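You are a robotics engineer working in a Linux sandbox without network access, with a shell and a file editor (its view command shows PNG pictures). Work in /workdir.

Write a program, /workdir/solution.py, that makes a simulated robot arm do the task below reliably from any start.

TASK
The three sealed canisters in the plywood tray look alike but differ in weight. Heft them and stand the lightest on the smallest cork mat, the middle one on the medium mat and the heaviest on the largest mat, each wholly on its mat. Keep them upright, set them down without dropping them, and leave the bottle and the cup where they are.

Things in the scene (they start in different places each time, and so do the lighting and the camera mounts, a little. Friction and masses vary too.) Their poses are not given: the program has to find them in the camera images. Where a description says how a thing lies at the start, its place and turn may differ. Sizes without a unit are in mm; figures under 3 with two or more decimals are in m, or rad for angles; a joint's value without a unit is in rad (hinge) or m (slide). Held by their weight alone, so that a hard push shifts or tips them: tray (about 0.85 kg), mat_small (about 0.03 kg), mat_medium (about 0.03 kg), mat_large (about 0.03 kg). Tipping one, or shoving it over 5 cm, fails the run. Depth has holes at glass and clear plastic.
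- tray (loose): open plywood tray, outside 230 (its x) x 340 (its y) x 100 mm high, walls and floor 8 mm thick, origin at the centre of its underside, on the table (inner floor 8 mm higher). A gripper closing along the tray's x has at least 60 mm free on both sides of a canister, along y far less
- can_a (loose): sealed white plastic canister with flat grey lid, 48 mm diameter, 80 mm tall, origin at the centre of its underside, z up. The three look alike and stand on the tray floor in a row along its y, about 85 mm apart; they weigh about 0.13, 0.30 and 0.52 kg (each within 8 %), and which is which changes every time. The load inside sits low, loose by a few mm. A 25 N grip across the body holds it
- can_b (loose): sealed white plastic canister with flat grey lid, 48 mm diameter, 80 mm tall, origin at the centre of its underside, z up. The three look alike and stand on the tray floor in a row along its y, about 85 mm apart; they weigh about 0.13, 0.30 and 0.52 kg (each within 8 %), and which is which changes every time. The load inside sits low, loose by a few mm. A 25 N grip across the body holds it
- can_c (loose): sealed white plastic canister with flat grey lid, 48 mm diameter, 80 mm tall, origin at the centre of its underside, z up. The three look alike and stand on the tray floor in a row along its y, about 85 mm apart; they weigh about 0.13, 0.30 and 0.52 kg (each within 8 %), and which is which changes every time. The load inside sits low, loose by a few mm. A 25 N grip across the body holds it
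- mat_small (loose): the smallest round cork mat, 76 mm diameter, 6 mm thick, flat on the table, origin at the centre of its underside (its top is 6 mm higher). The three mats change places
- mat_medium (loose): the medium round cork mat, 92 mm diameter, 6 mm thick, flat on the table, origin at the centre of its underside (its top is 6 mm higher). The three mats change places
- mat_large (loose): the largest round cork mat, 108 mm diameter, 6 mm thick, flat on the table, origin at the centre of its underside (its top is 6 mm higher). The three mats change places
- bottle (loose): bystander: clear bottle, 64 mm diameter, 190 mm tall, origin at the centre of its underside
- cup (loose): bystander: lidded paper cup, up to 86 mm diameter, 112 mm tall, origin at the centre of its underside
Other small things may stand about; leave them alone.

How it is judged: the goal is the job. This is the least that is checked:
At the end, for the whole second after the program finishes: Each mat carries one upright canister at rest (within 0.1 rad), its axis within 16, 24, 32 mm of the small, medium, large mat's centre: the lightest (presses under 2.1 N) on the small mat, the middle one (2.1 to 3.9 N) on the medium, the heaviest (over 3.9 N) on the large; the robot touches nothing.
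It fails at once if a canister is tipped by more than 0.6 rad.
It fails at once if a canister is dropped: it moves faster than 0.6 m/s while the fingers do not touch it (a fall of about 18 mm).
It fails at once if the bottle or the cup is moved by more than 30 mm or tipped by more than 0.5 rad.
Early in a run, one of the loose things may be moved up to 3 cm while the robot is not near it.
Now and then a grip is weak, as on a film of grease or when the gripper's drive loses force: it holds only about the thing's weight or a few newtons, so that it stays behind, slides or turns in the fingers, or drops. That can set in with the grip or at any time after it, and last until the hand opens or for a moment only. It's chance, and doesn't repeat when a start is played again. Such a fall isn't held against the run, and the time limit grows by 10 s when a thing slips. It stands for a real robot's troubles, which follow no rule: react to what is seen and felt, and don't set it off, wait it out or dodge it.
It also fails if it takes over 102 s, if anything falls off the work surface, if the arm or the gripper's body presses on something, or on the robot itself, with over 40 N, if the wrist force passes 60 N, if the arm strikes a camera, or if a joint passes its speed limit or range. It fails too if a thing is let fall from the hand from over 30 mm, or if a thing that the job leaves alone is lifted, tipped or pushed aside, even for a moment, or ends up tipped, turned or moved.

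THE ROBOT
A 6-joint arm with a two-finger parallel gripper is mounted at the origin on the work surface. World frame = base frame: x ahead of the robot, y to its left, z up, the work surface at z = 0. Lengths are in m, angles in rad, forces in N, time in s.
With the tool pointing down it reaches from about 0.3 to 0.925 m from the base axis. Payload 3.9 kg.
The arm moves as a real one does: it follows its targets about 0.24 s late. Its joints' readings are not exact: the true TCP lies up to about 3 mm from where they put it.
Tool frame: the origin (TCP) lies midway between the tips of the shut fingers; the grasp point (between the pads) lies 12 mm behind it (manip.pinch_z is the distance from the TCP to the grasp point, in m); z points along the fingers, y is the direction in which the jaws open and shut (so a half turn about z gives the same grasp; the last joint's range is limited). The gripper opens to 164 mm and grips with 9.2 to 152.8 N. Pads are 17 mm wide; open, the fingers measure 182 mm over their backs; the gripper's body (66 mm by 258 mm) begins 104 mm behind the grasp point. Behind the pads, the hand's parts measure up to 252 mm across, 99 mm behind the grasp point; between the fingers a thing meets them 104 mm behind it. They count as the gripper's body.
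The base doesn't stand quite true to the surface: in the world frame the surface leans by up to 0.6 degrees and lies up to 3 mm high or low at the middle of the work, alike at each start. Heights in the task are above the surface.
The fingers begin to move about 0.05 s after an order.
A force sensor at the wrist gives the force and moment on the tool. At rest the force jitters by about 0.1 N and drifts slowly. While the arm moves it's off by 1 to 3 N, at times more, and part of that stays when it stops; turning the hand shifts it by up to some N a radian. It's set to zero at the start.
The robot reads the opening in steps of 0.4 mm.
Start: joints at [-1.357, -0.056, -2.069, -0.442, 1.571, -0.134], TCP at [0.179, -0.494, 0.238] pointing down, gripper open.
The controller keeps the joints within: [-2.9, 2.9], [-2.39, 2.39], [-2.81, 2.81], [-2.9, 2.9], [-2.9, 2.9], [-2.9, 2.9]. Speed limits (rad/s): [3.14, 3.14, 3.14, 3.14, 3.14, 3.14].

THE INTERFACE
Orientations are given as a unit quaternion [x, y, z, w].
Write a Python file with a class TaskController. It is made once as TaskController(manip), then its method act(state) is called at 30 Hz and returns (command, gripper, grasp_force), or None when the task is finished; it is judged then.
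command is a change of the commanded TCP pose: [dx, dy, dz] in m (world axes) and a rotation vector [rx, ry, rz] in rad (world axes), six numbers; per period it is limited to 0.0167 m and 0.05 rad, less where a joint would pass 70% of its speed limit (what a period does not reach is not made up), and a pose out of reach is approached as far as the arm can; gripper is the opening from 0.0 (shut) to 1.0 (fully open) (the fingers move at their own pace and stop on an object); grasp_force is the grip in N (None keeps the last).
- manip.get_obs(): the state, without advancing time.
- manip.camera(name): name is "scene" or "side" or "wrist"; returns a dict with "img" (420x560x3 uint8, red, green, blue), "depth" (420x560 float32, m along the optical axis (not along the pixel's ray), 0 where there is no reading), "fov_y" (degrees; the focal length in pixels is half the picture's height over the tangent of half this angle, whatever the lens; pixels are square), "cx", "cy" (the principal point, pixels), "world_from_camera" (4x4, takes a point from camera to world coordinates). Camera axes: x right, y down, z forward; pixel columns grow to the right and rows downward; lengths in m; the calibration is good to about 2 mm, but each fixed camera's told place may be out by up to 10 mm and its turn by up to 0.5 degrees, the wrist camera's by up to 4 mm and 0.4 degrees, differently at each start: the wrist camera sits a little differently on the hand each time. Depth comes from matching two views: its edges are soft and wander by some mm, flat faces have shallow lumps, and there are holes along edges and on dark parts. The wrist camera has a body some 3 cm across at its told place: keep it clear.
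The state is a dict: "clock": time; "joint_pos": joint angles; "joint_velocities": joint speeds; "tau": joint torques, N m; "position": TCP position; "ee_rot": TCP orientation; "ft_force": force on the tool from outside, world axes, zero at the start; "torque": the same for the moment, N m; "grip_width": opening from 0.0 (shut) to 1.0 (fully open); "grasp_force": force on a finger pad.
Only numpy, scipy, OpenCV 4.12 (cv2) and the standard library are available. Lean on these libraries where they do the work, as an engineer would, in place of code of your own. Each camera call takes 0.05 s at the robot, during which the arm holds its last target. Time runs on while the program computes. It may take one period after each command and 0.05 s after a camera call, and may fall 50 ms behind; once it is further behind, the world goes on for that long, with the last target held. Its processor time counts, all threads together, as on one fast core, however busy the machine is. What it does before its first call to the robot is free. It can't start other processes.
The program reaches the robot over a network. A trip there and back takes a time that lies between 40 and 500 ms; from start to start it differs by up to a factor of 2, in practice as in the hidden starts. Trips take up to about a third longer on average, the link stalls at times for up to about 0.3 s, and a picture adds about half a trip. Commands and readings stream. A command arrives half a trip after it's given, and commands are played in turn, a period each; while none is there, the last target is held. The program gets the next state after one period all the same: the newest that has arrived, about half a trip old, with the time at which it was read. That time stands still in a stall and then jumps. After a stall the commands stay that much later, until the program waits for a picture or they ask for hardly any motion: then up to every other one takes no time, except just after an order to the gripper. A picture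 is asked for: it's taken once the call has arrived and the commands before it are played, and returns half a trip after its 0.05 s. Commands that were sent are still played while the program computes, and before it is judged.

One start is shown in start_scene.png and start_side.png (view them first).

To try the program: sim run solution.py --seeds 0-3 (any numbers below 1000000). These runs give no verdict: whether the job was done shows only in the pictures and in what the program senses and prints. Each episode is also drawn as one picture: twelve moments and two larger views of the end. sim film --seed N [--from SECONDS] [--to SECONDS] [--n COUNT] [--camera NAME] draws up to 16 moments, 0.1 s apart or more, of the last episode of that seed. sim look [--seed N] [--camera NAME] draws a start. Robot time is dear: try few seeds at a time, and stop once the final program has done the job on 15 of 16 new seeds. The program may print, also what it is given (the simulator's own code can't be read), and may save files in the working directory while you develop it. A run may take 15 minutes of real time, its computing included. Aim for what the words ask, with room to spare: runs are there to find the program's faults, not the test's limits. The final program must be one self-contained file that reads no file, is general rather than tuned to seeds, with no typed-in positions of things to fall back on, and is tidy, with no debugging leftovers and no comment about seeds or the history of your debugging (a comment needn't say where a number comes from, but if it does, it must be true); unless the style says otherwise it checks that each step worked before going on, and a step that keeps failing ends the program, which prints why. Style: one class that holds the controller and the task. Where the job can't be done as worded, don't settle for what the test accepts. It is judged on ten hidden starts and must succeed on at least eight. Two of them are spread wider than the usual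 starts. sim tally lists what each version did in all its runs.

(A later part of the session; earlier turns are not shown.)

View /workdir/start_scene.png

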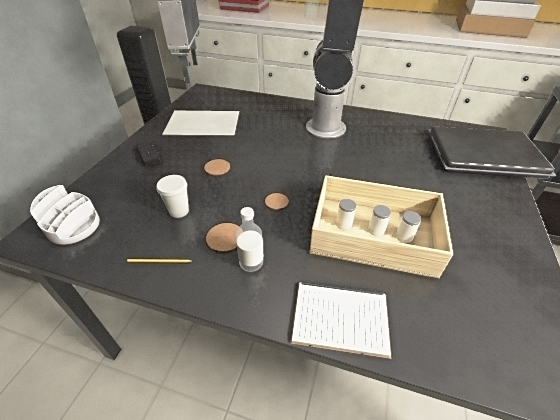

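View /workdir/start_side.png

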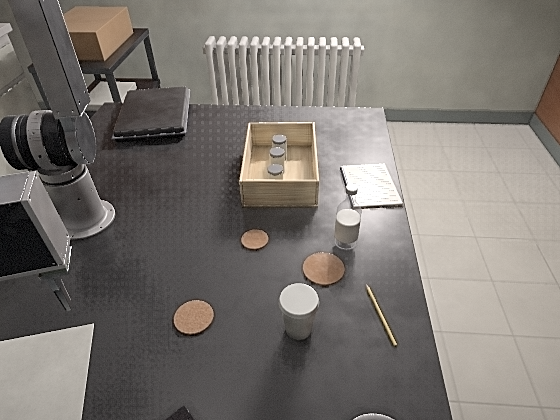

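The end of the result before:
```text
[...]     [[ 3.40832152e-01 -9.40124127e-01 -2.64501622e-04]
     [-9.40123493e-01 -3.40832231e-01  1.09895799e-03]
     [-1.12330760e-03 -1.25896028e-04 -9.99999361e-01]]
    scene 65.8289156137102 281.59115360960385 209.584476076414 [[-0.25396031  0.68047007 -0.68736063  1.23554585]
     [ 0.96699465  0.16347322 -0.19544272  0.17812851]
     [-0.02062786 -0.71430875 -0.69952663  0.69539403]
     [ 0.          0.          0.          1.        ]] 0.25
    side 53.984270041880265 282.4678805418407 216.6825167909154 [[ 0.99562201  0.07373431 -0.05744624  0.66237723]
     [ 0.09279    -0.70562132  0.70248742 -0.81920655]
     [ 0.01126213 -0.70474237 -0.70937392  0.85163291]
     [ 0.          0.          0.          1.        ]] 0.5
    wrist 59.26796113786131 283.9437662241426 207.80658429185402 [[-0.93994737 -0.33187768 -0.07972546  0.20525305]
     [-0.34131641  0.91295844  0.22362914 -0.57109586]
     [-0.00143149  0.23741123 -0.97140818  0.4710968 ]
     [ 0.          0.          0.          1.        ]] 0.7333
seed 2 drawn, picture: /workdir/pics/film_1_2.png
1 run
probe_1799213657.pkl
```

```bash
cd /workdir; cat > v.py <<'E'
import pickle,glob,cv2,numpy as np
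from scipy.spatial.transform import Rotation as R
np.set_printoptions(precision=4,suppress=True,linewidth=160)
log,pics=pickle.load(open(sorted(glob.glob('d/probe*'))[-1],'rb'))
def cloud(c):
    d=c['depth'];f=210/np.tan(np.radians(c['fov_y'])/2);v,u=np.mgrid[:420,:560]
    P=np.dstack([(u-c['cx'])/f*d,(v-c['cy'])/f*d,d]);T=c['world_from_camera'];return P@T[:3,:3].T+T[:3,3]
rows=[]
for n,c,st in pics:
    P=cloud(c);h=cv2.applyColorMap(np.clip((P[...,2]+.02)/.14*255,0,255).astype('u1'),cv2.COLORMAP_TURBO);h[c['depth']==0]=0
    rows.append(np.hstack([c['img'][...,::-1],h]))
    if n=='wrist':
        r=R.from_quat(st['ee_rot']).as_matrix();T=c['world_from_camera'];print(r.T@(T[:3,3]-st['position']),(r.T@T[:3,:3])[:,2],st['joint_pos'])
cv2.imwrite('m.png',np.vstack([np.hstack([rows[a],rows[b]]) for a,b in((0,1),(3,6),(7,8),(9,11))]))
for l in log[::5]: print(round(l['clock'],2),l['position'],l['cmd'],l['ft_force'],round(l['grip_width'],3),round(l['grasp_force'],1))
E
python3 v.py
```

View /workdir/m.png

```text
[ 0.082   0.0017 -0.2331] [-0.2365 -0.0011  0.9716] [-1.3572 -0.0563 -2.0695 -0.4414  1.5708 -0.1342]
[ 0.082   0.0017 -0.2331] [-0.2364 -0.0011  0.9717] [-0.5967 -0.2761 -1.973  -0.1261  1.5708  0.0264]
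[ 0.082   0.0017 -0.2331] [-0.2365 -0.0011  0.9716] [ 0.2848 -0.0451 -1.9313 -0.3154  1.5709  0.2878]
[ 0.082   0.0017 -0.2331] [-0.2363 -0.0011  0.9717] [ 0.2848 -0.0451 -1.9313 -0.3154  1.5708 -1.2821]
[ 0.082   0.0017 -0.2331] [-0.2364 -0.0012  0.9717] [ 0.2849  0.075  -2.126  -0.6302  1.5708 -1.2822]
[ 0.082   0.0017 -0.2331] [-0.2364 -0.0011  0.9717] [ 0.2848  0.075  -2.126  -0.6302  1.5708 -1.2821]
0.0 [ 0.1789 -0.4932  0.238 ] None [0. 0. 0.] 0.999 0.0
0.93 [ 0.1788 -0.4932  0.238 ] [ 0.1801 -0.4917  0.2385] [-0.1713 -0.0921  0.0445] 0.999 0.0
1.09 [ 0.1788 -0.4931  0.2381] [ 0.1874 -0.4828  0.2413] [-0.0129 -0.2225  0.1062] 0.999 0.0
1.24 [ 0.1798 -0.4926  0.2391] [ 0.2038 -0.4628  0.2475] [-0.2928 -0.3255  0.4173] 0.999 0.0
1.43 [ 0.1869 -0.484   0.2417] [ 0.2295 -0.4316  0.2573] [-0.261  -1.5391 -1.4419] 0.999 0.0
1.6 [ 0.2018 -0.4663  0.2473] [ 0.2624 -0.3916  0.2699] [-0.4665 -0.024  -0.7504] 0.999 0.0
1.77 [ 0.225  -0.4389  0.2561] [ 0.2994 -0.3466  0.284 ] [ 0.0888 -2.0487 -1.1638] 0.999 0.0
1.92 [ 0.252  -0.4071  0.2663] [ 0.3364 -0.3016  0.2981] [-1.5354 -1.1841  1.4936] 0.999 0.0
2.08 [ 0.2854 -0.3659  0.2778] [ 0.3694 -0.2615  0.3107] [ 0.3782 -0.0764 -0.7964] 0.999 0.0
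2.26 [ 0.3229 -0.3206  0.2919] [ 0.395  -0.2303  0.3205] [ 0.1445 -0.0236  0.1572] 0.999 0.0
2.43 [ 0.3579 -0.2776  0.3054] [ 0.4114 -0.2104  0.3267] [-0.4805  0.6558  0.4484] 0.999 0.0
2.6 [ 0.385  -0.2437  0.3165] [ 0.4188 -0.2015  0.3295] [1.0158 0.8056 0.8253] 0.999 0.0
2.73 [ 0.3999 -0.2246  0.3225] [ 0.42 -0.2   0.33] [ 1.6893  1.9032 -0.972 ] 0.999 0.0
2.92 [ 0.4141 -0.207   0.3281] [ 0.42 -0.2   0.33] [ 0.246   1.4253 -0.1726] 0.999 0.0
3.11 [ 0.4186 -0.2019  0.3298] [ 0.42 -0.2   0.33] [0.4133 0.1044 0.1267] 0.999 0.0
3.24 [ 0.4195 -0.2009  0.3302] [ 0.42 -0.2   0.33] [ 0.2781 -0.4204  0.0336] 0.999 0.0
3.43 [ 0.4199 -0.2006  0.3304] [ 0.42 -0.2   0.33] [ 0.3954 -0.1757  0.0945] 0.999 0.0
3.59 [ 0.42   -0.2005  0.3304] [ 0.42 -0.2   0.33] [ 0.4787 -0.4814  0.1902] 0.999 0.0
3.74 [ 0.42   -0.2004  0.3304] [ 0.42 -0.2   0.33] [ 0.4402 -0.4183  0.2161] 0.999 0.0
3.93 [ 0.4201 -0.2004  0.3305] [ 0.42 -0.2   0.33] [ 0.3307 -0.3309  0.2575] 0.999 0.0
4.09 [ 0.4201 -0.2004  0.3305] [ 0.42 -0.2   0.33] [ 0.3947 -0.3771  0.4976] 0.999 0.0
4.26 [ 0.4201 -0.2004  0.3305] [ 0.42 -0.2   0.33] [ 0.3681 -0.4909  0.4129] 0.999 0.0
5.25 [ 0.4201 -0.2004  0.3305] [ 0.4202 -0.1989  0.3299] [ 0.378  -0.2753  0.4252] 0.999 0.0
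5.42 [ 0.4201 -0.2004  0.3305] [ 0.4215 -0.1919  0.329 ] [ 0.1748 -0.1993  0.4269] 0.999 0.0
5.58 [ 0.4205 -0.1994  0.3305] [ 0.4246 -0.1757  0.3271] [-0.7062  0.0732  0.4687] 0.999 0.0
5.72 [ 0.4215 -0.1952  0.3301] [ 0.4297 -0.1488  0.3239] [ 0.4927 -1.1188  0.6462] 0.999 0.0
5.92 [ 0.4241 -0.1802  0.3281] [ 0.4368 -0.1119  0.3195] [-0.5633 -2.0362  0.2268] 0.999 0.0
6.08 [ 0.4288 -0.1568  0.3253] [ 0.4454 -0.0667  0.3141] [-1.2394 -1.0117  0.4382] 0.999 0.0
6.22 [ 0.4338 -0.1318  0.3224] [ 0.455  -0.0162  0.3081] [ 0.1934 -0.9886 -0.0596] 0.999 0.0
6.42 [ 0.4433 -0.084   0.3168] [0.465  0.0362 0.3019] [-0.6004 -0.8748 -0.6767] 0.999 0.0
6.54 [ 0.4503 -0.0488  0.3132] [0.4746 0.0867 0.2959] [ 1.9721 -1.0145 -0.0638] 0.999 0.0
6.75 [0.4623 0.0142 0.3052] [0.4832 0.1319 0.2905] [ 1.8413  0.794  -0.1762] 0.999 0.0
6.9 [0.4703 0.0598 0.299 ] [0.4903 0.1688 0.2861] [-0.3691 -0.1486  0.8418] 0.999 0.0
7.08 [0.4799 0.1114 0.293 ] [0.4954 0.1957 0.2829] [0.155  1.0028 0.6781] 0.999 0.0
7.21 [0.4854 0.1421 0.2893] [0.4985 0.2119 0.281 ] [0.9693 1.0259 0.4366] 0.999 0.0
7.39 [0.4917 0.1782 0.285 ] [0.4998 0.2189 0.2801] [-0.5787  0.9295 -0.5864] 0.999 0.0
7.58 [0.4966 0.2029 0.2823] [0.5  0.22 0.28] [0.7585 0.335  0.876 ] 0.999 0.0
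7.75 [0.4989 0.2139 0.2811] [0.5  0.22 0.28] [ 0.1982  0.5673 -0.7252] 0.999 0.0
7.92 [0.4997 0.218  0.2806] [0.5  0.22 0.28] [-0.0624 -0.1274 -0.0258] 0.999 0.0
8.08 [0.5    0.2191 0.2805] [0.5  0.22 0.28] [-0.0128  0.2832  0.3765] 0.999 0.0
8.25 [0.5001 0.2194 0.2805] [0.5  0.22 0.28] [-0.127   0.1126  0.1541] 0.999 0.0
8.42 [0.5001 0.2195 0.2805] [0.5  0.22 0.28] [-0.0352 -0.0044  0.084 ] 0.999 0.0
8.57 [0.5001 0.2196 0.2804] [0.5  0.22 0.28] [ 0.1073 -0.0762  0.0662] 0.999 0.0
8.75 [0.5001 0.2196 0.2805] [0.5  0.22 0.28] [-0.0683 -0.0633  0.0176] 0.999 0.0
8.88 [0.5001 0.2196 0.2805] [0.5  0.22 0.28] [ 0.0231 -0.1842  0.0645] 0.999 0.0
9.08 [0.5001 0.2196 0.2805] [0.5  0.22 0.28] [0.1171 0.0469 0.0067] 0.999 0.0
9.51 [0.5001 0.2196 0.2805] [0.5  0.22 0.28] [ 0.1613 -0.0891  0.1395] 0.999 0.0
9.62 [0.5001 0.2196 0.2805] [0.5  0.22 0.28] [ 0.0626 -0.0576 -0.0167] 0.999 0.0
9.84 [0.5001 0.2196 0.2805] [0.5  0.22 0.28] [-0.0925 -0.1079 -0.0506] 0.999 0.0
10.0 [0.5001 0.2196 0.2805] [0.5  0.22 0.28] [-0.3818  0.0262  0.4477] 0.999 0.0
10.16 [0.5001 0.2196 0.2805] [0.5  0.22 0.28] [-0.1796  0.2243  0.1295] 0.999 0.0
10.33 [0.5001 0.2196 0.2805] [0.5  0.22 0.28] [ 0.3161 -0.2605 -0.3795] 0.999 0.0
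10.49 [0.5001 0.2196 0.2805] [0.5  0.22 0.28] [-0.6038 -0.1028 -0.0918] 0.999 0.0
10.68 [0.5001 0.2196 0.2805] [0.5  0.22 0.28] [ 0.5171  0.9284 -0.7621] 0.999 0.0
10.84 [0.5001 0.2196 0.2805] [0.5  0.22 0.28] [-0.5582 -0.8174 -0.2118] 0.999 0.0
11.01 [0.5    0.2196 0.2805] [0.5  0.22 0.28] [ 0.0123 -0.3573  0.4767] 0.999 0.0
11.17 [0.5001 0.2196 0.2805] [0.5  0.22 0.28] [-0.8682  0.5482  0.1164] 0.999 0.0
11.32 [0.5001 0.2196 0.2804] [0.5  0.22 0.28] [-1.1613 -0.3836  0.1523] 0.999 0.0
11.5 [0.5001 0.2196 0.2805] [0.5  0.22 0.28] [-0.4989 -0.1037 -0.3139] 0.999 0.0
11.66 [0.5001 0.2196 0.2805] [0.5  0.22 0.28] [-0.3204  0.1272 -0.0953] 0.999 0.0
11.83 [0.5001 0.2196 0.2805] [0.5  0.22 0.28] [ 0.0311 -0.2429  0.3394] 0.999 0.0
11.99 [0.5001 0.2196 0.2805] [0.5  0.22 0.28] [-0.1805 -0.0872  0.3946] 0.999 0.0
12.17 [0.5001 0.2196 0.2805] [0.5  0.22 0.28] [-0.0095  0.1385  0.0175] 0.999 0.0
12.31 [0.5001 0.2196 0.2805] [0.5  0.22 0.28] [ 0.035  -0.1212  0.0309] 0.999 0.0
12.5 [0.5001 0.2196 0.2805] [0.5  0.22 0.28] [-0.028  -0.239   0.0078] 0.999 0.0
12.68 [0.5001 0.2196 0.2805] [0.5  0.22 0.28] [-0.0293 -0.0954  0.1621] 0.999 0.0
12.84 [0.5001 0.2196 0.2805] [0.5  0.22 0.28] [ 0.1808 -0.0891  0.1469] 0.999 0.0
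13.27 [0.5001 0.2196 0.2805] [0.5    0.22   0.2765] [-0.0342 -0.1002  0.0994] 0.999 0.0
13.43 [0.5001 0.2196 0.2805] [0.5   0.22  0.259] [-0.2184 -0.2751  0.2082] 0.936 0.0
13.61 [0.5011 0.2199 0.2787] [0.5  0.22 0.23] [-0.3797 -0.5723  1.1835] 0.774 0.0
13.78 [0.5008 0.2198 0.2641] [0.5   0.22  0.201] [-0.4367 -0.4979  1.0325] 0.616 0.0
13.95 [0.5009 0.2198 0.2398] [0.5    0.22   0.1835] [-0.5846  0.5167  0.7764] 0.507 0.0
14.11 [0.5008 0.2198 0.2142] [0.5  0.22 0.18] [ 1.0504 -0.3757 -0.1079] 0.5 0.0
14.27 [0.5004 0.2197 0.194 ] [0.5  0.22 0.18] [-0.8654  0.81   -1.292 ] 0.5 0.0
14.43 [0.5002 0.2196 0.1844] [0.5  0.22 0.18] [-0.0063 -0.2089 -0.5951] 0.5 0.0
14.62 [0.5002 0.2196 0.1814] [0.5  0.22 0.18] [-0.3104  0.4385  0.1878] 0.5 0.0
14.78 [0.5002 0.2196 0.1808] [0.5  0.22 0.18] [-0.3596  0.2834 -0.1771] 0.5 0.0
14.93 [0.5001 0.2196 0.1806] [0.5  0.22 0.18] [-0.2812  0.2538 -0.2519] 0.5 0.0
15.09 [0.5001 0.2196 0.1805] [0.5  0.22 0.18] [-0.6373  0.4025 -0.0321] 0.5 0.0
15.28 [0.5001 0.2196 0.1805] [0.5  0.22 0.18] [-0.4732  0.2883 -0.0845] 0.5 0.0
15.45 [0.5001 0.2196 0.1804] [0.5  0.22 0.18] [-0.3431  0.2272  0.1449] 0.5 0.0
15.62 [0.5001 0.2196 0.1805] [0.5  0.22 0.18] [-0.4464  0.4596  0.1071] 0.5 0.0
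16.6 [0.5001 0.2196 0.1805] [0.5  0.22 0.18] [-0.4687  0.3626  0.1417] 0.5 0.0
16.77 [0.5001 0.2196 0.1805] [0.5  0.22 0.18] [-0.2989  0.411   0.1086] 0.403 0.0
16.79 [0.5001 0.2196 0.1805] [0.5  0.22 0.18] [-0.3243  0.3188  0.0708] 0.378 0.0
17.1 [0.5001 0.2196 0.1805] [0.5  0.22 0.18] [-0.4551  0.3578  0.0809] 0.099 0.0
17.23 [0.5001 0.2196 0.1805] [0.5  0.22 0.18] [-0.3833  0.4759  0.0531] 0.012 0.0
17.42 [0.5001 0.2196 0.1805] [0.5  0.22 0.18] [-0.4398  0.4037  0.1084] 0.002 0.0
17.6 [0.5001 0.2196 0.1805] [0.5  0.22 0.18] [-0.4031  0.2909  0.0757] 0.002 0.0
17.77 [0.5001 0.2196 0.1805] [0.5  0.22 0.18] [-0.3179  0.3642 -0.0648] 0.002 0.0
17.93 [0.5001 0.2196 0.1805] [0.5  0.22 0.18] [-0.5307  0.3262  0.0375] 0.002 0.0
18.37 [0.5001 0.2196 0.1805] [0.5  0.22 0.18] [-0.3436  0.3358  0.1832] 0.002 0.0
18.53 [0.5001 0.2196 0.1805] [0.5  0.22 0.18] [-0.4533  0.3322 -0.0668] 0.095 0.0
18.69 [0.5001 0.2196 0.1805] [0.5  0.22 0.18] [-0.5011  0.3294  0.0327] 0.235 0.0
18.88 [0.5001 0.2196 0.1805] [0.5  0.22 0.18] [-0.5051  0.4067 -0.0247] 0.403 0.0
18.97 [0.5001 0.2196 0.1805] [0.5  0.22 0.18] [-0.3548  0.5485  0.0278] 0.485 0.0
19.21 [0.5001 0.2196 0.1805] [0.5  0.22 0.18] [-0.5026  0.5598  0.0962] 0.706 0.0
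19.38 [0.5001 0.2196 0.1805] [0.5  0.22 0.18] [-0.4066  0.4303 -0.0296] 0.856 0.0
19.54 [0.5001 0.2196 0.1805] [0.5  0.22 0.18] [-0.3746  0.5963  0.0455] 0.987 0.0
19.7 [0.5001 0.2196 0.1805] [0.5  0.22 0.18] [-0.422   0.3879 -0.0142] 0.999 0.0
```

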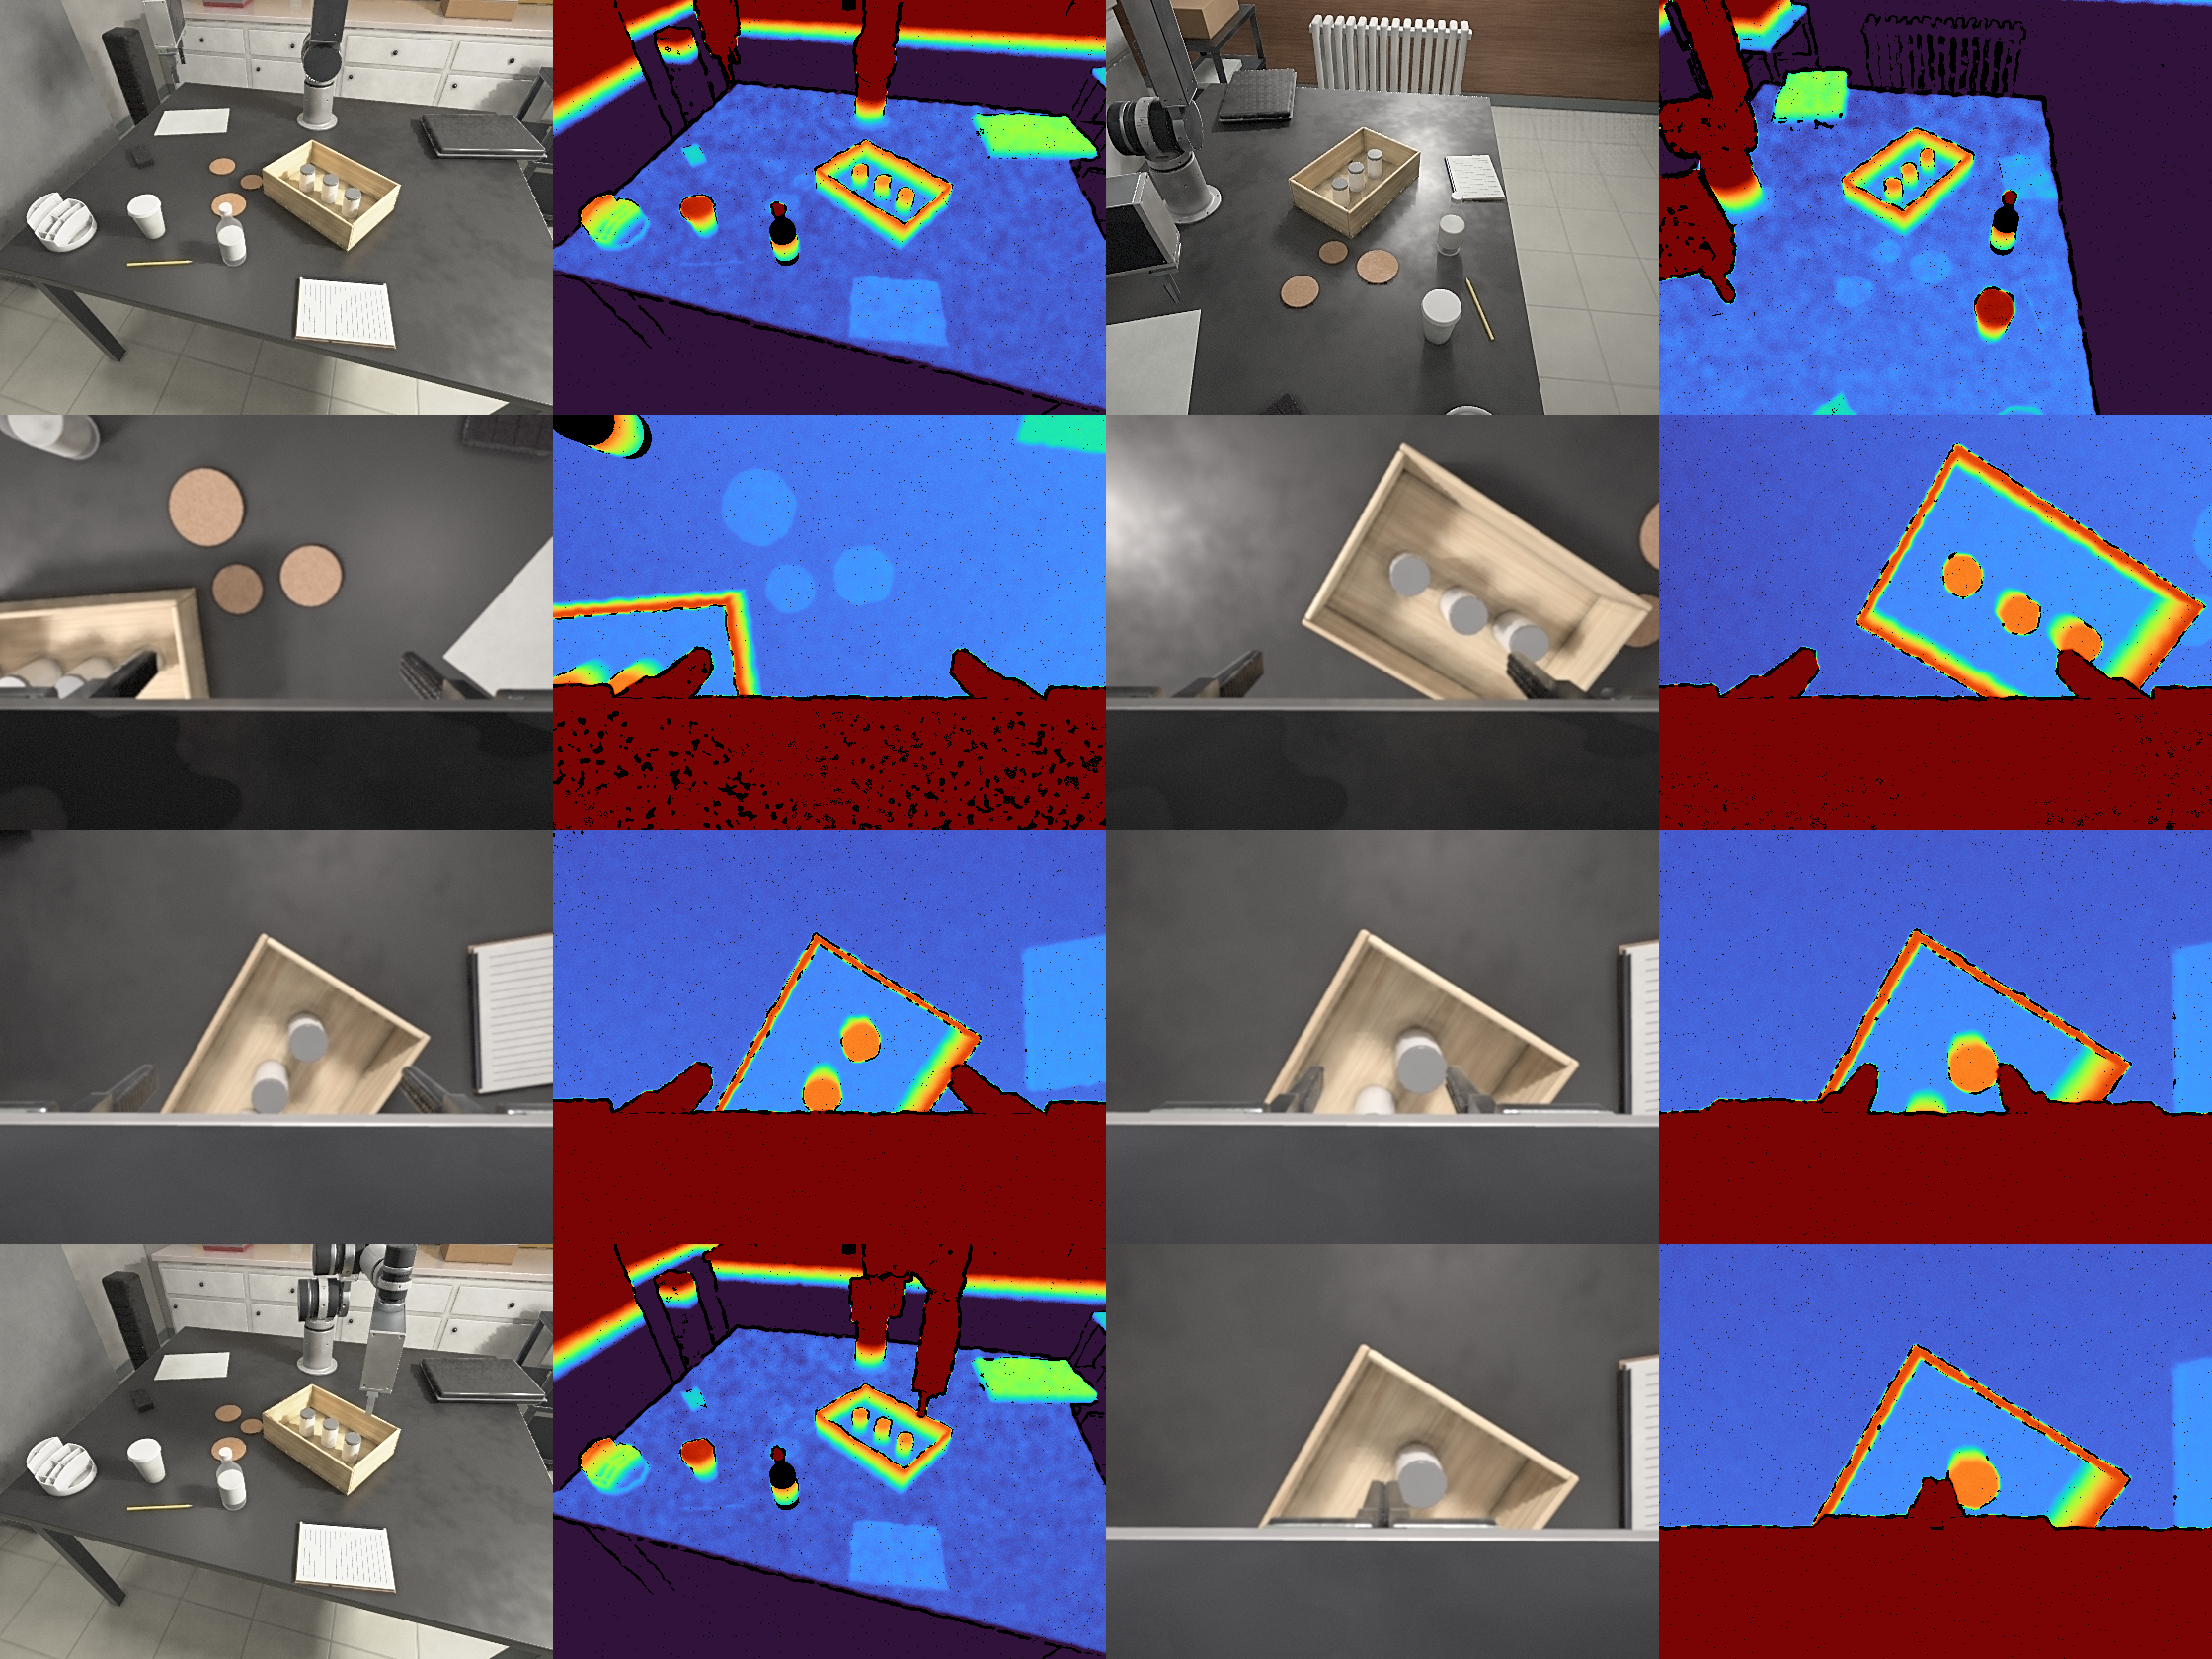

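```bash
cd /workdir; cat > v2.py <<'E'
exec(open('v.py').read().split('rows=[]')[0])
ims=[]
for k in (2,3,7,8,11):
    n,c,st=pics[k];P=cloud(c);r=R.from_quat(st['ee_rot']).as_matrix();Q=(P-st['position'])@r
    m=(c['depth']>0)&(Q[...,2]<.02);q=Q[m]
    print(k,st['grip_width'],c['depth'][m].min())
    for z in np.arange(-.2,.012,.01):
        s=q[(q[:,2]>z)&(q[:,2]<z+.01)]
        if len(s)>5 and k in(3,8,11): print('  z%.3f'%z,len(s),'x',np.percentile(s[:,0],[5,50,95])*1e3,'y-',np.percentile(s[s[:,1]<0,1],[5,50,95])*1e3 if (s[:,1]<0).any() else'', 'y+',np.percentile(s[s[:,1]>0,1],[5,50,95])*1e3 if (s[:,1]>0).any() else'')
    im=np.zeros((500,900,3),'u1')
    im[np.clip((q[:,2]*2000+440).astype(int),0,499),np.clip((q[:,1]*2000+300).astype(int),0,899)]=255
    im[np.clip((q[:,2]*2000+440).astype(int),0,499),np.clip((q[:,0]*2000+700).astype(int),0,899)]=(0,255,0)
    ims.append(im)
a=np.vstack([np.hstack(ims[1:3]),np.hstack(ims[3:5])])
b=np.hstack([cv2.resize(pics[k][1]['img'][200:320,190:370,::-1],None,fx=5,fy=5,interpolation=cv2.INTER_CUBIC) for k in (8,11)])
cv2.imwrite('m.png',np.vstack([a,b]))
E
python3 v2.py
```

View /workdir/m.png

View /workdir/pics/film_1_2.png

```text
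2 0.9994879921979763 0.065469295
3 0.9994879921979763 0.065114334
  z-0.180 13208 x [27.9756 28.7747 29.5634] y- [-50.1907 -27.1763  -2.7268] y+ [ 2.7746 26.3548 51.6304]
  z-0.170 15459 x [28.0115 28.7371 29.4382] y- [-55.7694 -28.9691  -2.687 ] y+ [ 2.876  29.2021 57.5207]
  z-0.160 12417 x [28.0817 28.7396 29.4038] y- [-62.7419 -31.5892  -3.4664] y+ [ 3.2741 32.9077 63.8136]
  z-0.150 10452 x [28.1482 28.7782 29.4002] y- [-70.1772 -36.2922  -3.5406] y+ [ 3.2342 36.6051 71.0729]
  z-0.140 8827 x [28.1742 28.7811 29.3597] y- [-77.5507 -39.0981  -4.091 ] y+ [ 4.2693 40.2851 78.072 ]
  z-0.130 4908 x [27.7403 28.647  29.235 ] y- [-83.7124 -46.2732  -5.0042] y+ [ 4.4307 46.7686 84.3133]
  z-0.120 665 x [22.785  24.9271 26.6206] y- [-97.4453 -78.0933 -10.8975] y+ [ 7.5402 72.8651 97.2792]
  z-0.110 923 x [19.296  22.9881 23.8737] y- [-102.6657  -91.4572  -40.6658] y+ [ 41.5744  90.9504 102.7356]
  z-0.100 238 x [13.1411 16.7863 21.397 ] y- [-109.4107  -87.5146  -15.0552] y+ [ 19.59    80.8078 105.0778]
  z-0.090 134 x [ 9.1602 10.559  15.8947] y- [-112.0819  -87.6292  -20.0435] y+ [13.6566 85.4551 97.3914]
  z-0.080 499 x [5.5199 8.7558 9.7168] y- [-109.3311  -87.8878  -78.8899] y+ [74.9501 87.4431 95.2655]
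  z-0.070 601 x [1.0048 7.3682 9.5957] y- [-97.6086 -85.9001 -81.7628] y+ [82.2784 84.9835 95.3733]
  z-0.060 547 x [-2.7125  2.921   7.0513] y- [-93.1247 -83.7339 -82.0688] y+ [80.9607 83.1017 97.2792]
  z-0.050 535 x [-6.5581  2.6408  4.5705] y- [-91.4265 -83.0648 -82.0808] y+ [81.356  82.5502 92.0757]
  z-0.040 552 x [-9.2774  1.4647  4.2745] y- [-93.3777 -83.1039 -82.0398] y+ [81.478  82.9918 94.2307]
  z-0.030 530 x [-10.1666  -0.1051   4.4002] y- [-91.9378 -82.3993 -81.4963] y+ [81.3907 82.6937 92.1836]
  z-0.020 367 x [-12.4773   1.5432   4.4119] y- [-91.9781 -82.8476 -81.1781] y+ [81.4362 82.2042 90.7507]
  z-0.010 240 x [-16.919    1.1148   4.9383] y- [-98.5729 -84.3844 -81.6813] y+ [81.6555 83.445  94.7116]
  z0.000 72 x [-18.11    -2.6786   2.7657] y- [-100.0304  -88.8474  -84.1892] y+ [ 83.7955  86.8304 109.3495]
  z0.010 32 x [-31.6898  -6.5029  -1.3087] y- [-108.8127  -91.7966  -81.7014] y+ [ 65.3902  94.4259 110.0564]
7 0.9994879921979763 0.065649465
8 0.4997439960989882 0.06547754
  z-0.180 15469 x [27.9697 28.76   29.5389] y- [-49.9666 -26.2449  -2.6701] y+ [ 2.6432 26.8609 51.4467]
  z-0.170 17759 x [28.0253 28.7379 29.4351] y- [-56.0433 -29.5688  -2.94  ] y+ [ 3.0416 29.8327 57.2863]
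  z-0.160 14155 x [28.0845 28.7539 29.4173] y- [-63.0734 -33.2951  -3.2746] y+ [ 3.4708 34.095  63.9913]
  z-0.150 11307 x [28.143  28.7678 29.3843] y- [-70.3878 -36.9245  -3.7602] y+ [ 3.8337 37.0714 70.9443]
  z-0.140 9428 x [28.1297 28.765  29.3719] y- [-77.3067 -40.0108  -3.9877] y+ [ 4.0362 41.0086 78.121 ]
  z-0.130 4956 x [27.7274 28.6336 29.2798] y- [-82.2586 -45.5077  -4.9769] y+ [ 4.9454 45.283  83.2512]
  z-0.120 888 x [23.2277 24.7609 26.9121] y- [-86.9623 -58.6567  -9.3524] y+ [12.4957 57.854  81.9324]
  z-0.110 1584 x [20.8042 23.0872 23.8065] y- [-81.6022 -63.0372 -44.6454] y+ [42.6637 61.1982 81.5275]
  z-0.100 290 x [14.2153 19.2696 21.7101] y- [-91.6202 -60.2288 -33.4299] y+ [15.2558 58.5529 90.2093]
  z-0.090 182 x [ 8.9664 12.1356 16.9458] y- [-116.8769  -51.9099  -21.7285] y+ [ 31.9084  47.634  101.0378]
  z-0.080 480 x [ 5.8958  9.3617 11.1591] y- [-70.1185 -47.9631 -41.9205] y+ [42.4251 47.9279 96.8883]
  z-0.070 446 x [1.334  8.7045 9.9058] y- [-63.0801 -46.2223 -42.3719] y+ [42.5853 45.8626 67.3682]
  z-0.060 355 x [-1.9745  3.2848  7.4259] y- [-57.4928 -43.1635 -40.73  ] y+ [40.9439 42.6115 54.6148]
  z-0.050 429 x [-5.4899  3.5122  4.7327] y- [-51.0197 -42.8899 -40.7905] y+ [40.6455 43.2203 50.4168]
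  z-0.040 408 x [-8.7209  3.4955  4.8832] y- [-52.1952 -43.1725 -41.0023] y+ [40.6925 43.3864 51.304 ]
  z-0.030 340 x [-10.8411   3.6402   4.6767] y- [-56.3139 -43.6148 -41.1265] y+ [40.8668 42.7701 51.2761]
  z-0.020 277 x [-11.6453   3.2672   4.9307] y- [-57.3068 -43.1797 -41.1084] y+ [41.0523 43.4444 51.7627]
  z-0.010 174 x [-18.892    2.63     4.9058] y- [-81.5621 -44.1181 -41.5076] y+ [41.6898 43.5514 52.5904]
  z0.000 53 x [-27.5145  -3.3424   2.7293] y- [-123.2905  -44.5292  -42.3834] y+ [ 42.4629  46.0575 111.1371]
  z0.010 35 x [-31.635  -10.6115   0.5857] y- [-159.0523  -49.5234  -44.6632] y+ [43.7198 45.5847 71.5154]
11 0.002425941728635865 0.06530364
  z-0.180 15589 x [28.0267 28.8029 29.5905] y- [-49.8967 -26.4215  -2.7322] y+ [ 2.6435 26.8577 51.3792]
  z-0.170 17593 x [28.0296 28.7487 29.4592] y- [-56.0544 -29.5306  -2.934 ] y+ [ 3.0672 30.0751 57.1937]
  z-0.160 14165 x [28.0922 28.7676 29.4386] y- [-63.1442 -33.3757  -3.3207] y+ [ 3.3468 33.854  64.1509]
  z-0.150 11378 x [28.1629 28.7773 29.3918] y- [-70.2562 -36.6126  -3.7828] y+ [ 3.9589 37.7726 70.7881]
  z-0.140 9395 x [28.1803 28.7979 29.3911] y- [-77.2411 -40.3627  -3.9921] y+ [ 3.9235 40.3743 77.9112]
  z-0.130 4957 x [27.6966 28.6455 29.2711] y- [-82.4924 -41.0142  -4.3308] y+ [ 4.7505 41.8998 83.1244]
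  z-0.120 875 x [23.3136 24.7759 26.6974] y- [-82.3192 -25.8626  -4.862 ] y+ [ 4.8414 27.3803 83.0774]
  z-0.110 1562 x [21.5949 23.2495 23.8654] y- [-47.2856 -23.7852  -5.3533] y+ [ 5.0207 21.7328 42.282 ]
  z-0.100 244 x [13.9378 19.7713 21.5441] y- [-82.972  -30.2162  -3.6194] y+ [ 3.1794 24.3802 93.94  ]
  z-0.090 99 x [ 9.414  14.1969 17.3862] y- [-103.2155  -27.2842   -3.603 ] y+ [  2.8897  24.4424 110.3039]
  z-0.080 110 x [ 7.2583 10.4064 13.1408] y- [-115.9873  -10.6757   -3.537 ] y+ [ 2.7277  9.8909 68.7712]
  z-0.070 311 x [1.9245 8.9782 9.7557] y- [-19.1673  -6.7264  -1.968 ] y+ [ 2.0467  6.4687 12.6211]
  z-0.060 238 x [-0.113   3.9302  8.3977] y- [-14.1776  -2.5239  -0.0234] y+ [ 0.4781  2.5704 11.8009]
  z-0.050 219 x [2.1187 4.0027 5.4137] y- [-13.9569  -5.2558  -0.5367] y+ [ 0.4565  4.8357 28.7513]
  z-0.040 252 x [1.7231 4.0513 4.8679] y- [-11.5893  -5.416   -0.6161] y+ [ 0.3974  4.9825 10.7094]
  z-0.030 186 x [1.8766 3.8421 4.6704] y- [-10.7127  -5.196   -0.3113] y+ [ 0.3308  4.7816 10.1446]
  z-0.020 178 x [-3.0337  3.7436  4.4989] y- [-82.7759  -5.2852  -0.7471] y+ [ 0.2648  4.6709 10.0869]
  z-0.010 95 x [-4.8563  3.6664  4.9694] y- [-103.9263   -5.5655   -1.0901] y+ [ 0.8195  5.3526 11.0942]
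  z0.000 30 x [-15.2317   1.1057   2.8929] y- [-14.338   -7.6927  -1.6974] y+ [ 0.6125  6.4826 56.8054]
  z0.010 19 x [-13.2523  -2.7296   1.2136] y- [-70.92    -8.99    -3.8193] y+ [ 1.7049  5.6736 11.0687]
```

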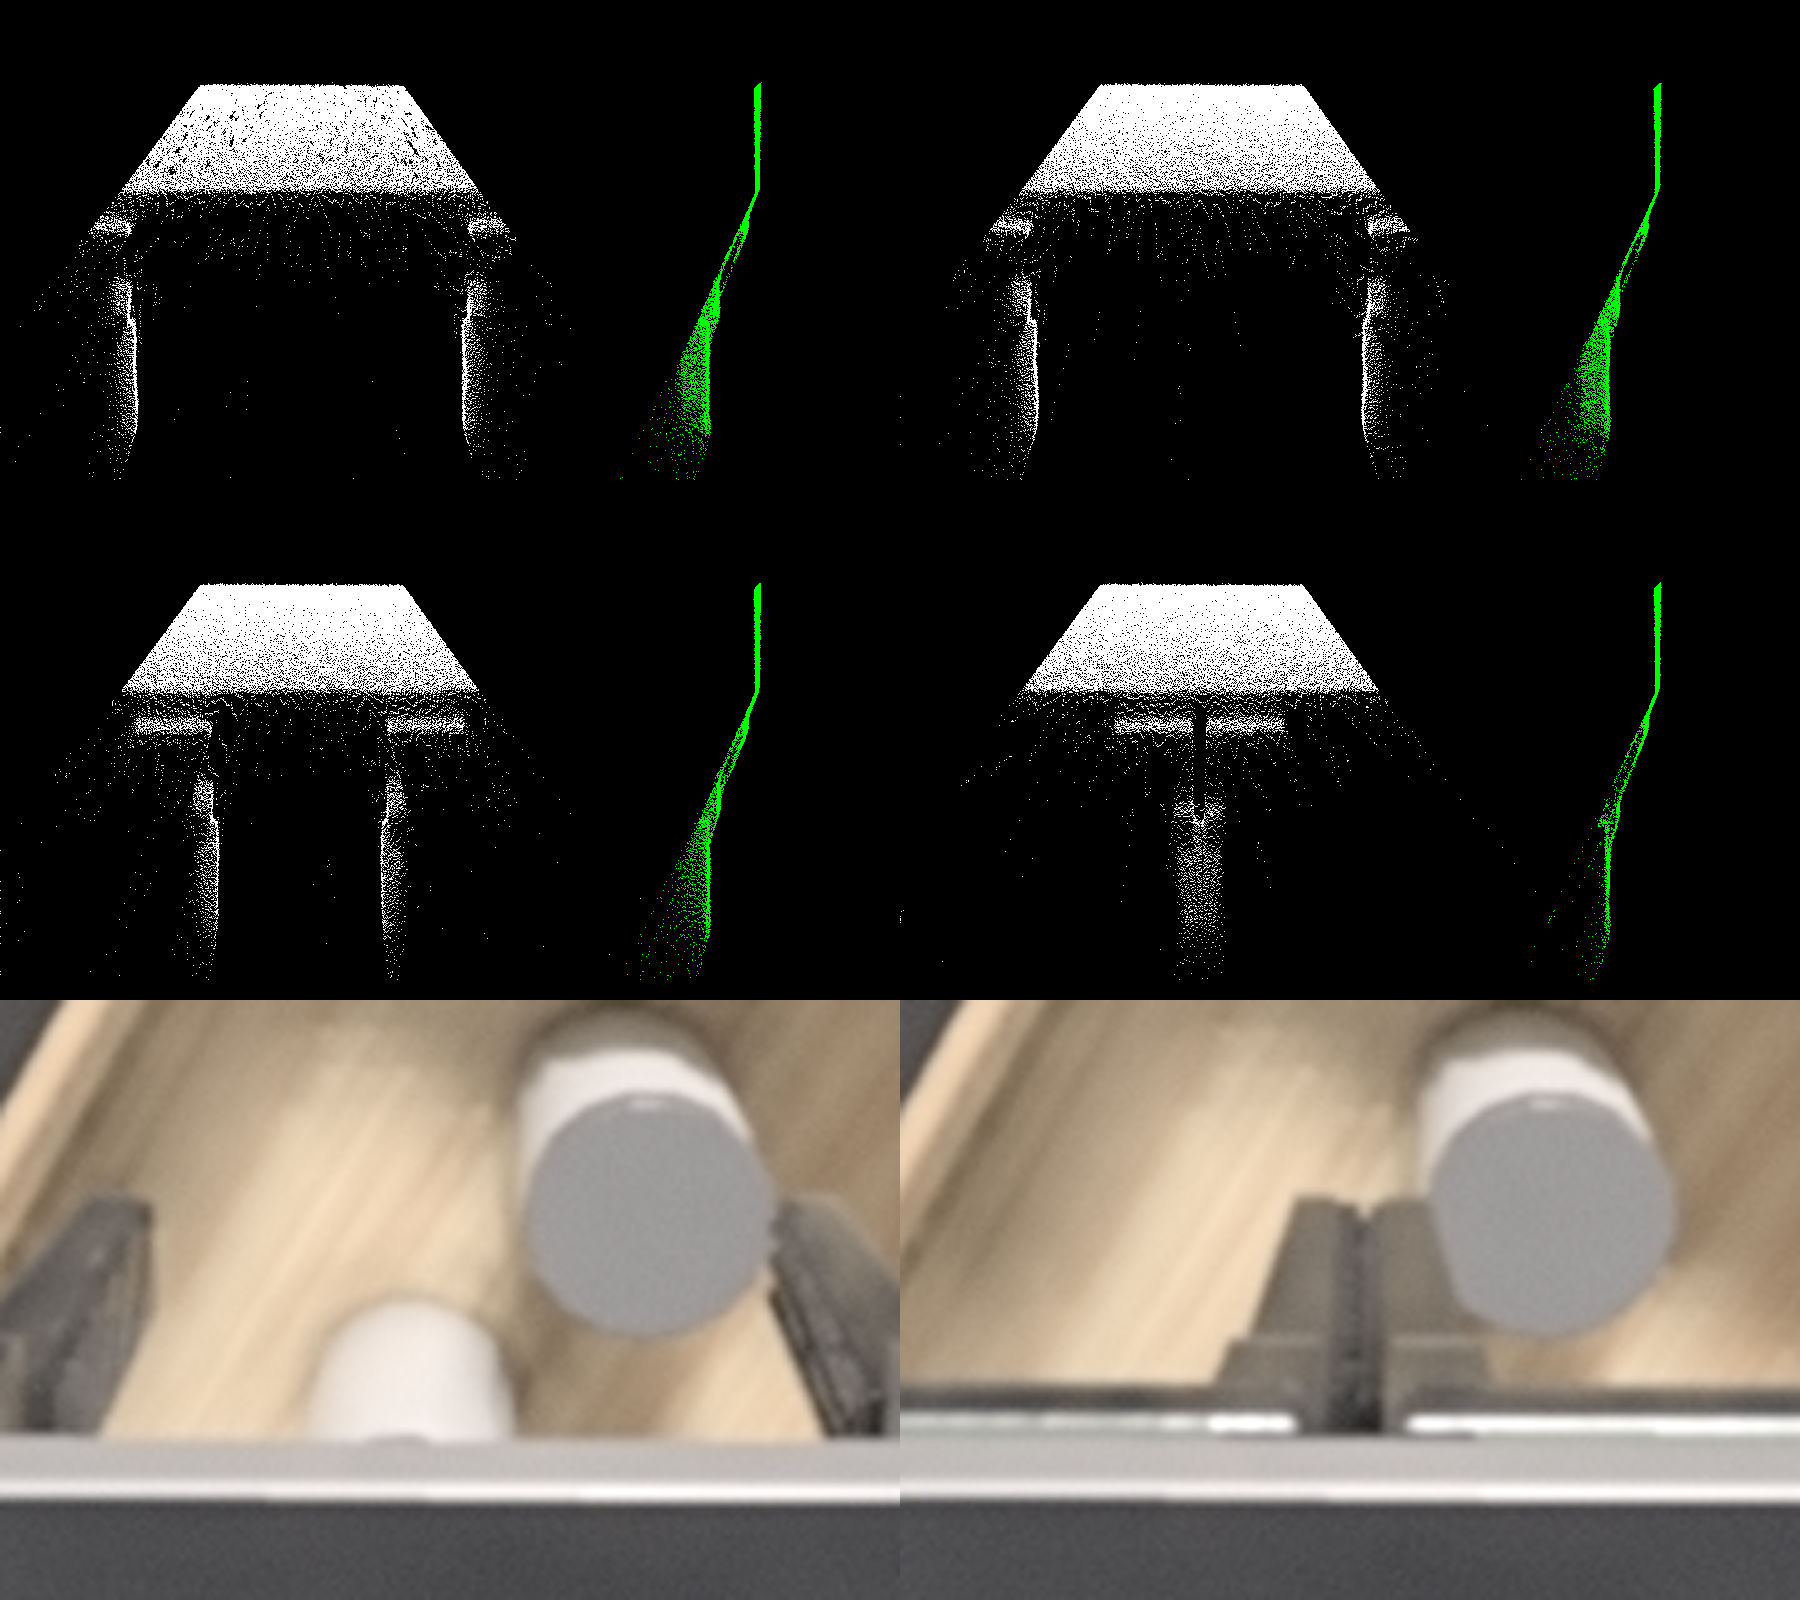

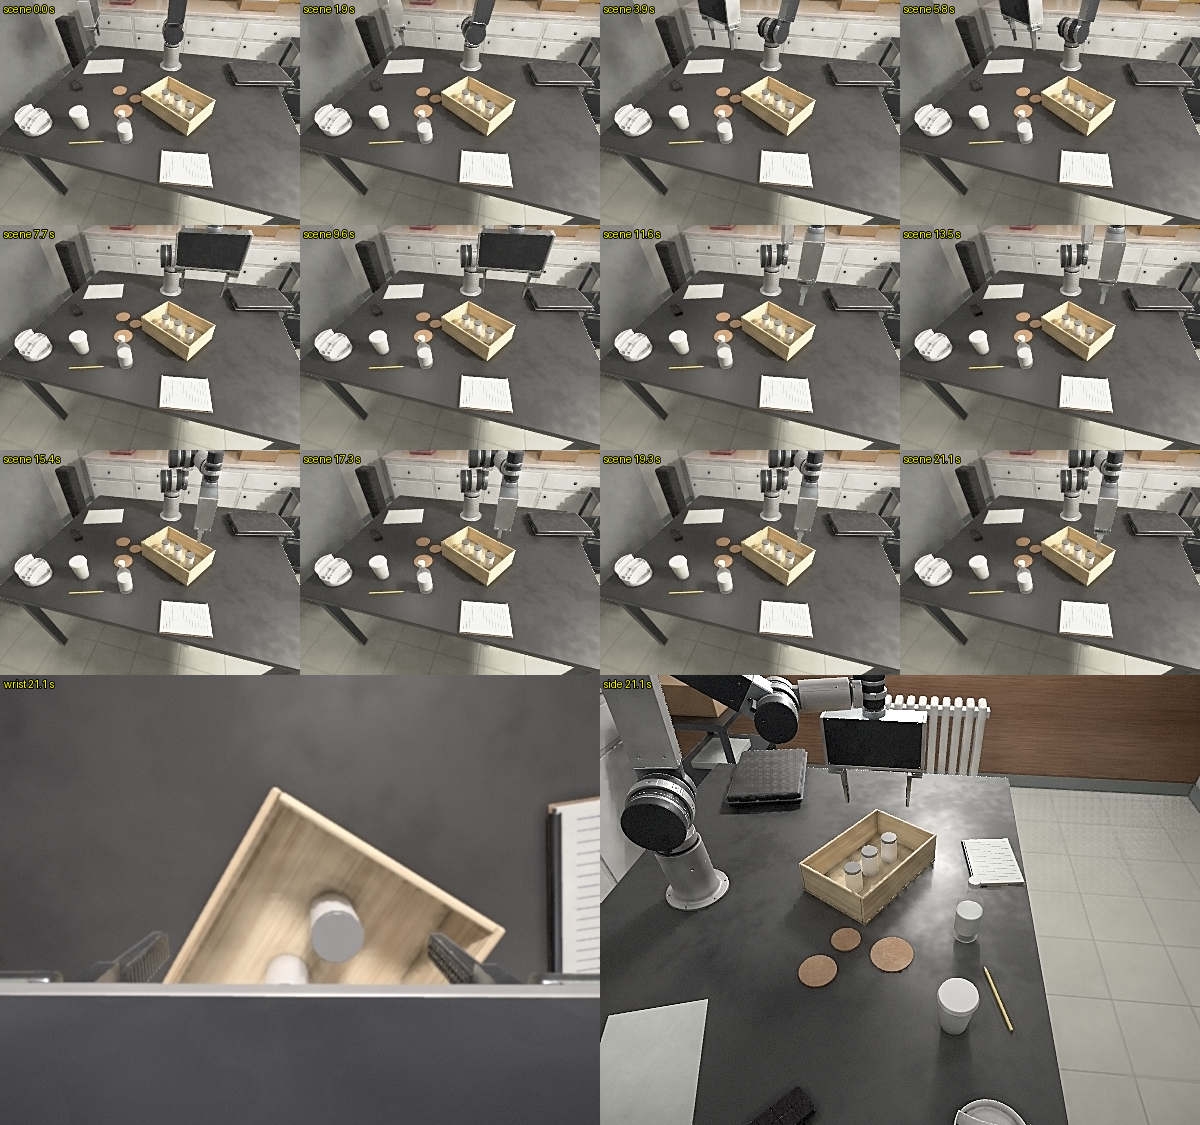

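```bash
cd /workdir; cat > solution.py <<'E'
"""Heft three look-alike canisters and stand each on the cork mat that matches its weight.

The fixed cameras give the layout and the obstacles, the wrist camera the exact places, and the
wrist force sensor the weights and the touch-down. Lengths are in m, forces in N, angles in rad.
"""
from types import SimpleNamespace

import cv2
import numpy as np
from scipy.spatial.transform import Rotation

PERIOD = 1 / 30

CAN_RADIUS, CAN_HEIGHT = 0.024, 0.080
CAN_WEIGHTS = 9.81 * np.array([0.13, 0.30, 0.52])
MAT_RADII, MAT_THICKNESS = np.array([0.038, 0.046, 0.054]), 0.006
MAT_NAMES = ("small", "medium", "large")
TRAY_SIZE, TRAY_HEIGHT = np.array([0.230, 0.340]), 0.100
BOTTLE_RADIUS, BOTTLE_HEIGHT = 0.032, 0.190

FULL_OPENING, PAD_WIDTH = 0.164, 0.017
OPENING = 0.084         # jaw gap around a canister
GRIP_FORCE = 25.0
GRIP_DEPTH = 0.050      # how far the fingertips reach below the lid
HEFT_HEIGHT = 0.012
HOVER_HEIGHT = 0.160    # lowest fingertip height for travelling and looking
SURVEY_HEIGHT = 0.270
ATTEMPTS = 5


class TaskController:
    """Runs the task as a generator that yields one pose change per control period."""

    def __init__(self, manip):
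        self.manip = manip
        self.state = None
        self.position = None            # commanded TCP position
        self.yaw = None                 # commanded heading of the tool's x axis
        self.gap = FULL_OPENING
        self.force = GRIP_FORCE
        self.holding = False
        self.camera_shift = np.zeros(3)  # correction of the wrist camera's place, tool frame
        self.tray = None
        self.obstacles = None           # rows of x, y, height
        self.mats = None                # centres, smallest mat first
        self.cans = []
        self.steps = self._task()

    def act(self, state):
        self.state = state
        try:
            return next(self.steps), self.gap / FULL_OPENING, self.force
        except StopIteration:
            print("Done: each canister stands on its mat.")
        except RuntimeError as reason:
            print(f"Stopped: {reason}.")
        return None

    # ------------------------------------------------------------------ task

    def _task(self):
        self.position = np.array(self.state["position"], float)
        self.yaw = self._measured_yaw()
        yield from self._find_mats()
        yield from self._find_cans()
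        for can in self.cans:
            yield from self._deliver(can)

    def _find_mats(self):
        """Find the mats roughly from afar, then measure them from above."""
        self.gap = 0.0
        rough = [mat for view in self._survey() for mat in self._see_mats(view)]
        if not rough:
            raise RuntimeError("no mat in sight")
        spots = np.array([centre[:2] for centre, _ in rough])
        found = {}
        for turn, spot in enumerate([(spots.min(0) + spots.max(0)) / 2, *spots]):
            if turn and any(np.linalg.norm(spot - c[:2]) < 0.03 for c in found.values()):
                continue
            yield from self._look_at(spot, SURVEY_HEIGHT + 0.06, self._heading(spot) - 0.7, 0.10)
            if turn == 0:
                self._calibrate_wrist_camera()
            for centre, radius in self._see_mats(self._view("wrist")):
                found.setdefault(int(np.argmin(abs(MAT_RADII - radius))), centre)
            if len(found) == len(MAT_RADII):
                self.mats = [found[size] for size in sorted(found)]
                return
        raise RuntimeError("could not tell the three mats apart")

    def _find_cans(self):
        """Find the canisters in the tray and order them, those nearest the mats first."""
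        self.gap = FULL_OPENING
        for ahead in (0.06, 0.09, 0.03):
            yield from self._look_at(self.tray.centre, SURVEY_HEIGHT, self.tray.yaw, ahead)
            lids = [lid for lid in self._see_lids(self._view("wrist")) if self._in_tray(lid, 0.02)]
            if len(lids) == len(CAN_WEIGHTS):
                lids.sort(key=lambda lid: np.linalg.norm(lid - np.mean(self.mats, 0)))
                self.cans = [SimpleNamespace(lid=lid, size=None) for lid in lids]
                return
            self._survey()
        raise RuntimeError(f"saw {len(lids)} canisters in the tray, not three")

    def _deliver(self, can):
        """Look, and pick and place again, until the canister is seen to stand on its mat."""
        for attempt in range(ATTEMPTS + 1):
            view = yield from self._locate(can)
            if self._on_its_mat(can, view):
                return
            if attempt == ATTEMPTS:
                raise RuntimeError(f"a canister is not on its mat after {ATTEMPTS} attempts")
            if (yield from self._grasp(can, view)) and (yield from self._heft(can)):
                yield from self._carry(can)
            yield from self._release()

    def _locate(self, can):
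        """Hover over the canister and update its place; return the view that shows it."""
        self.gap = OPENING
        for height, ahead in ((HOVER_HEIGHT, 0.015), (SURVEY_HEIGHT, 0.06), (0.36, 0.03)):
            yaw = self.tray.yaw if self._in_tray(can.lid) else self.yaw
            yield from self._look_at(can.lid[:2], height, yaw, ahead)
            view = self._view("wrist")
            others = [other.lid for other in self.cans if other is not can]
            lids = [lid for lid in self._see_lids(view)
                    if all(np.linalg.norm(lid - other) > 0.04 for other in others)]
            if lids:
                can.lid = min(lids, key=lambda lid: np.linalg.norm(lid - can.lid))
                return view
        raise RuntimeError("a canister is not to be seen standing anywhere near its last place")

    def _on_its_mat(self, can, view):
        if can.size is None or np.linalg.norm((can.lid - self.mats[can.size])[:2]) > 0.05:
            return False
        self._update_mat(can.size, view)
        offset = np.linalg.norm((can.lid - self.mats[can.size])[:2])
        print(f"Canister stands {offset * 1e3:.1f} mm off the centre of the {MAT_NAMES[can.size]} mat.")
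        return offset < MAT_RADII[can.size] - CAN_RADIUS - 0.005

    def _grasp(self, can, view):
        """Lower the open fingers around the canister and close them."""
        points = np.vstack([self._away_from(self.obstacles, can.lid, 0.045),
                            self._away_from(self._see_obstacles(view), can.lid, 0.033)])
        target = can.lid - [0, 0, GRIP_DEPTH]
        yield from self._move([*target[:2], self.position[2]], self._clear_yaw(target, points))
        if not (yield from self._move(target, speed=0.2, push_limit=10.0)):
            print("The fingers met something on the way down.")
            return False
        yield from self._settle()
        self.gap, self.force = 0.0, GRIP_FORCE
        for _ in range(60):
            yield from self._hold(1)
            if self.state["grasp_force"] > GRIP_FORCE / 2 or self._width() < CAN_RADIUS:
                break
        self.holding = abs(self._width() - 2 * CAN_RADIUS) < 0.005
        if not self.holding:
            print(f"The fingers closed to {self._width() * 1e3:.0f} mm, not on a canister.")
        return self.holding

    def _heft(self, can):
        """Lift the canister a little and weigh it; put it back if it slips or the weight is unclear."""
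        return True

    # ------------------------------------------------------------------ motion
E
cat > probe2.py <<'E'
import numpy as np, pickle, time
class TaskController:
    def __init__(s,m): s.m=m
    def act(s,st):
        pickle.dump([s.m.camera(n) for n in('scene','side')],open(f'd/fix_{time.time():.2f}.pkl','wb')); return None
E
sim run probe2.py --seeds 0-11 | grep ran; ls d
```

```text
seed 0: ran (1.71 s)
seed 1: ran (1.85 s)
seed 2: ran (1.87 s)
seed 3: ran (1.71 s)
seed 4: ran (1.73 s)
seed 5: ran (1.87 s)
seed 6: ran (1.87 s)
seed 7: ran (1.67 s)
seed 8: ran (1.67 s)
seed 9: ran (1.75 s)
seed 10: ran (1.75 s)
seed 11: ran (1.65 s)
fix_1799213852.84.pkl
fix_1799213853.75.pkl
fix_1799213853.86.pkl
fix_1799213854.85.pkl
fix_1799213856.76.pkl
fix_1799213857.59.pkl
fix_1799213858.35.pkl
fix_1799213860.07.pkl
fix_1799213861.44.pkl
fix_1799213862.68.pkl
fix_1799213863.17.pkl
fix_1799213864.26.pkl
probe_1799213657.pkl
```

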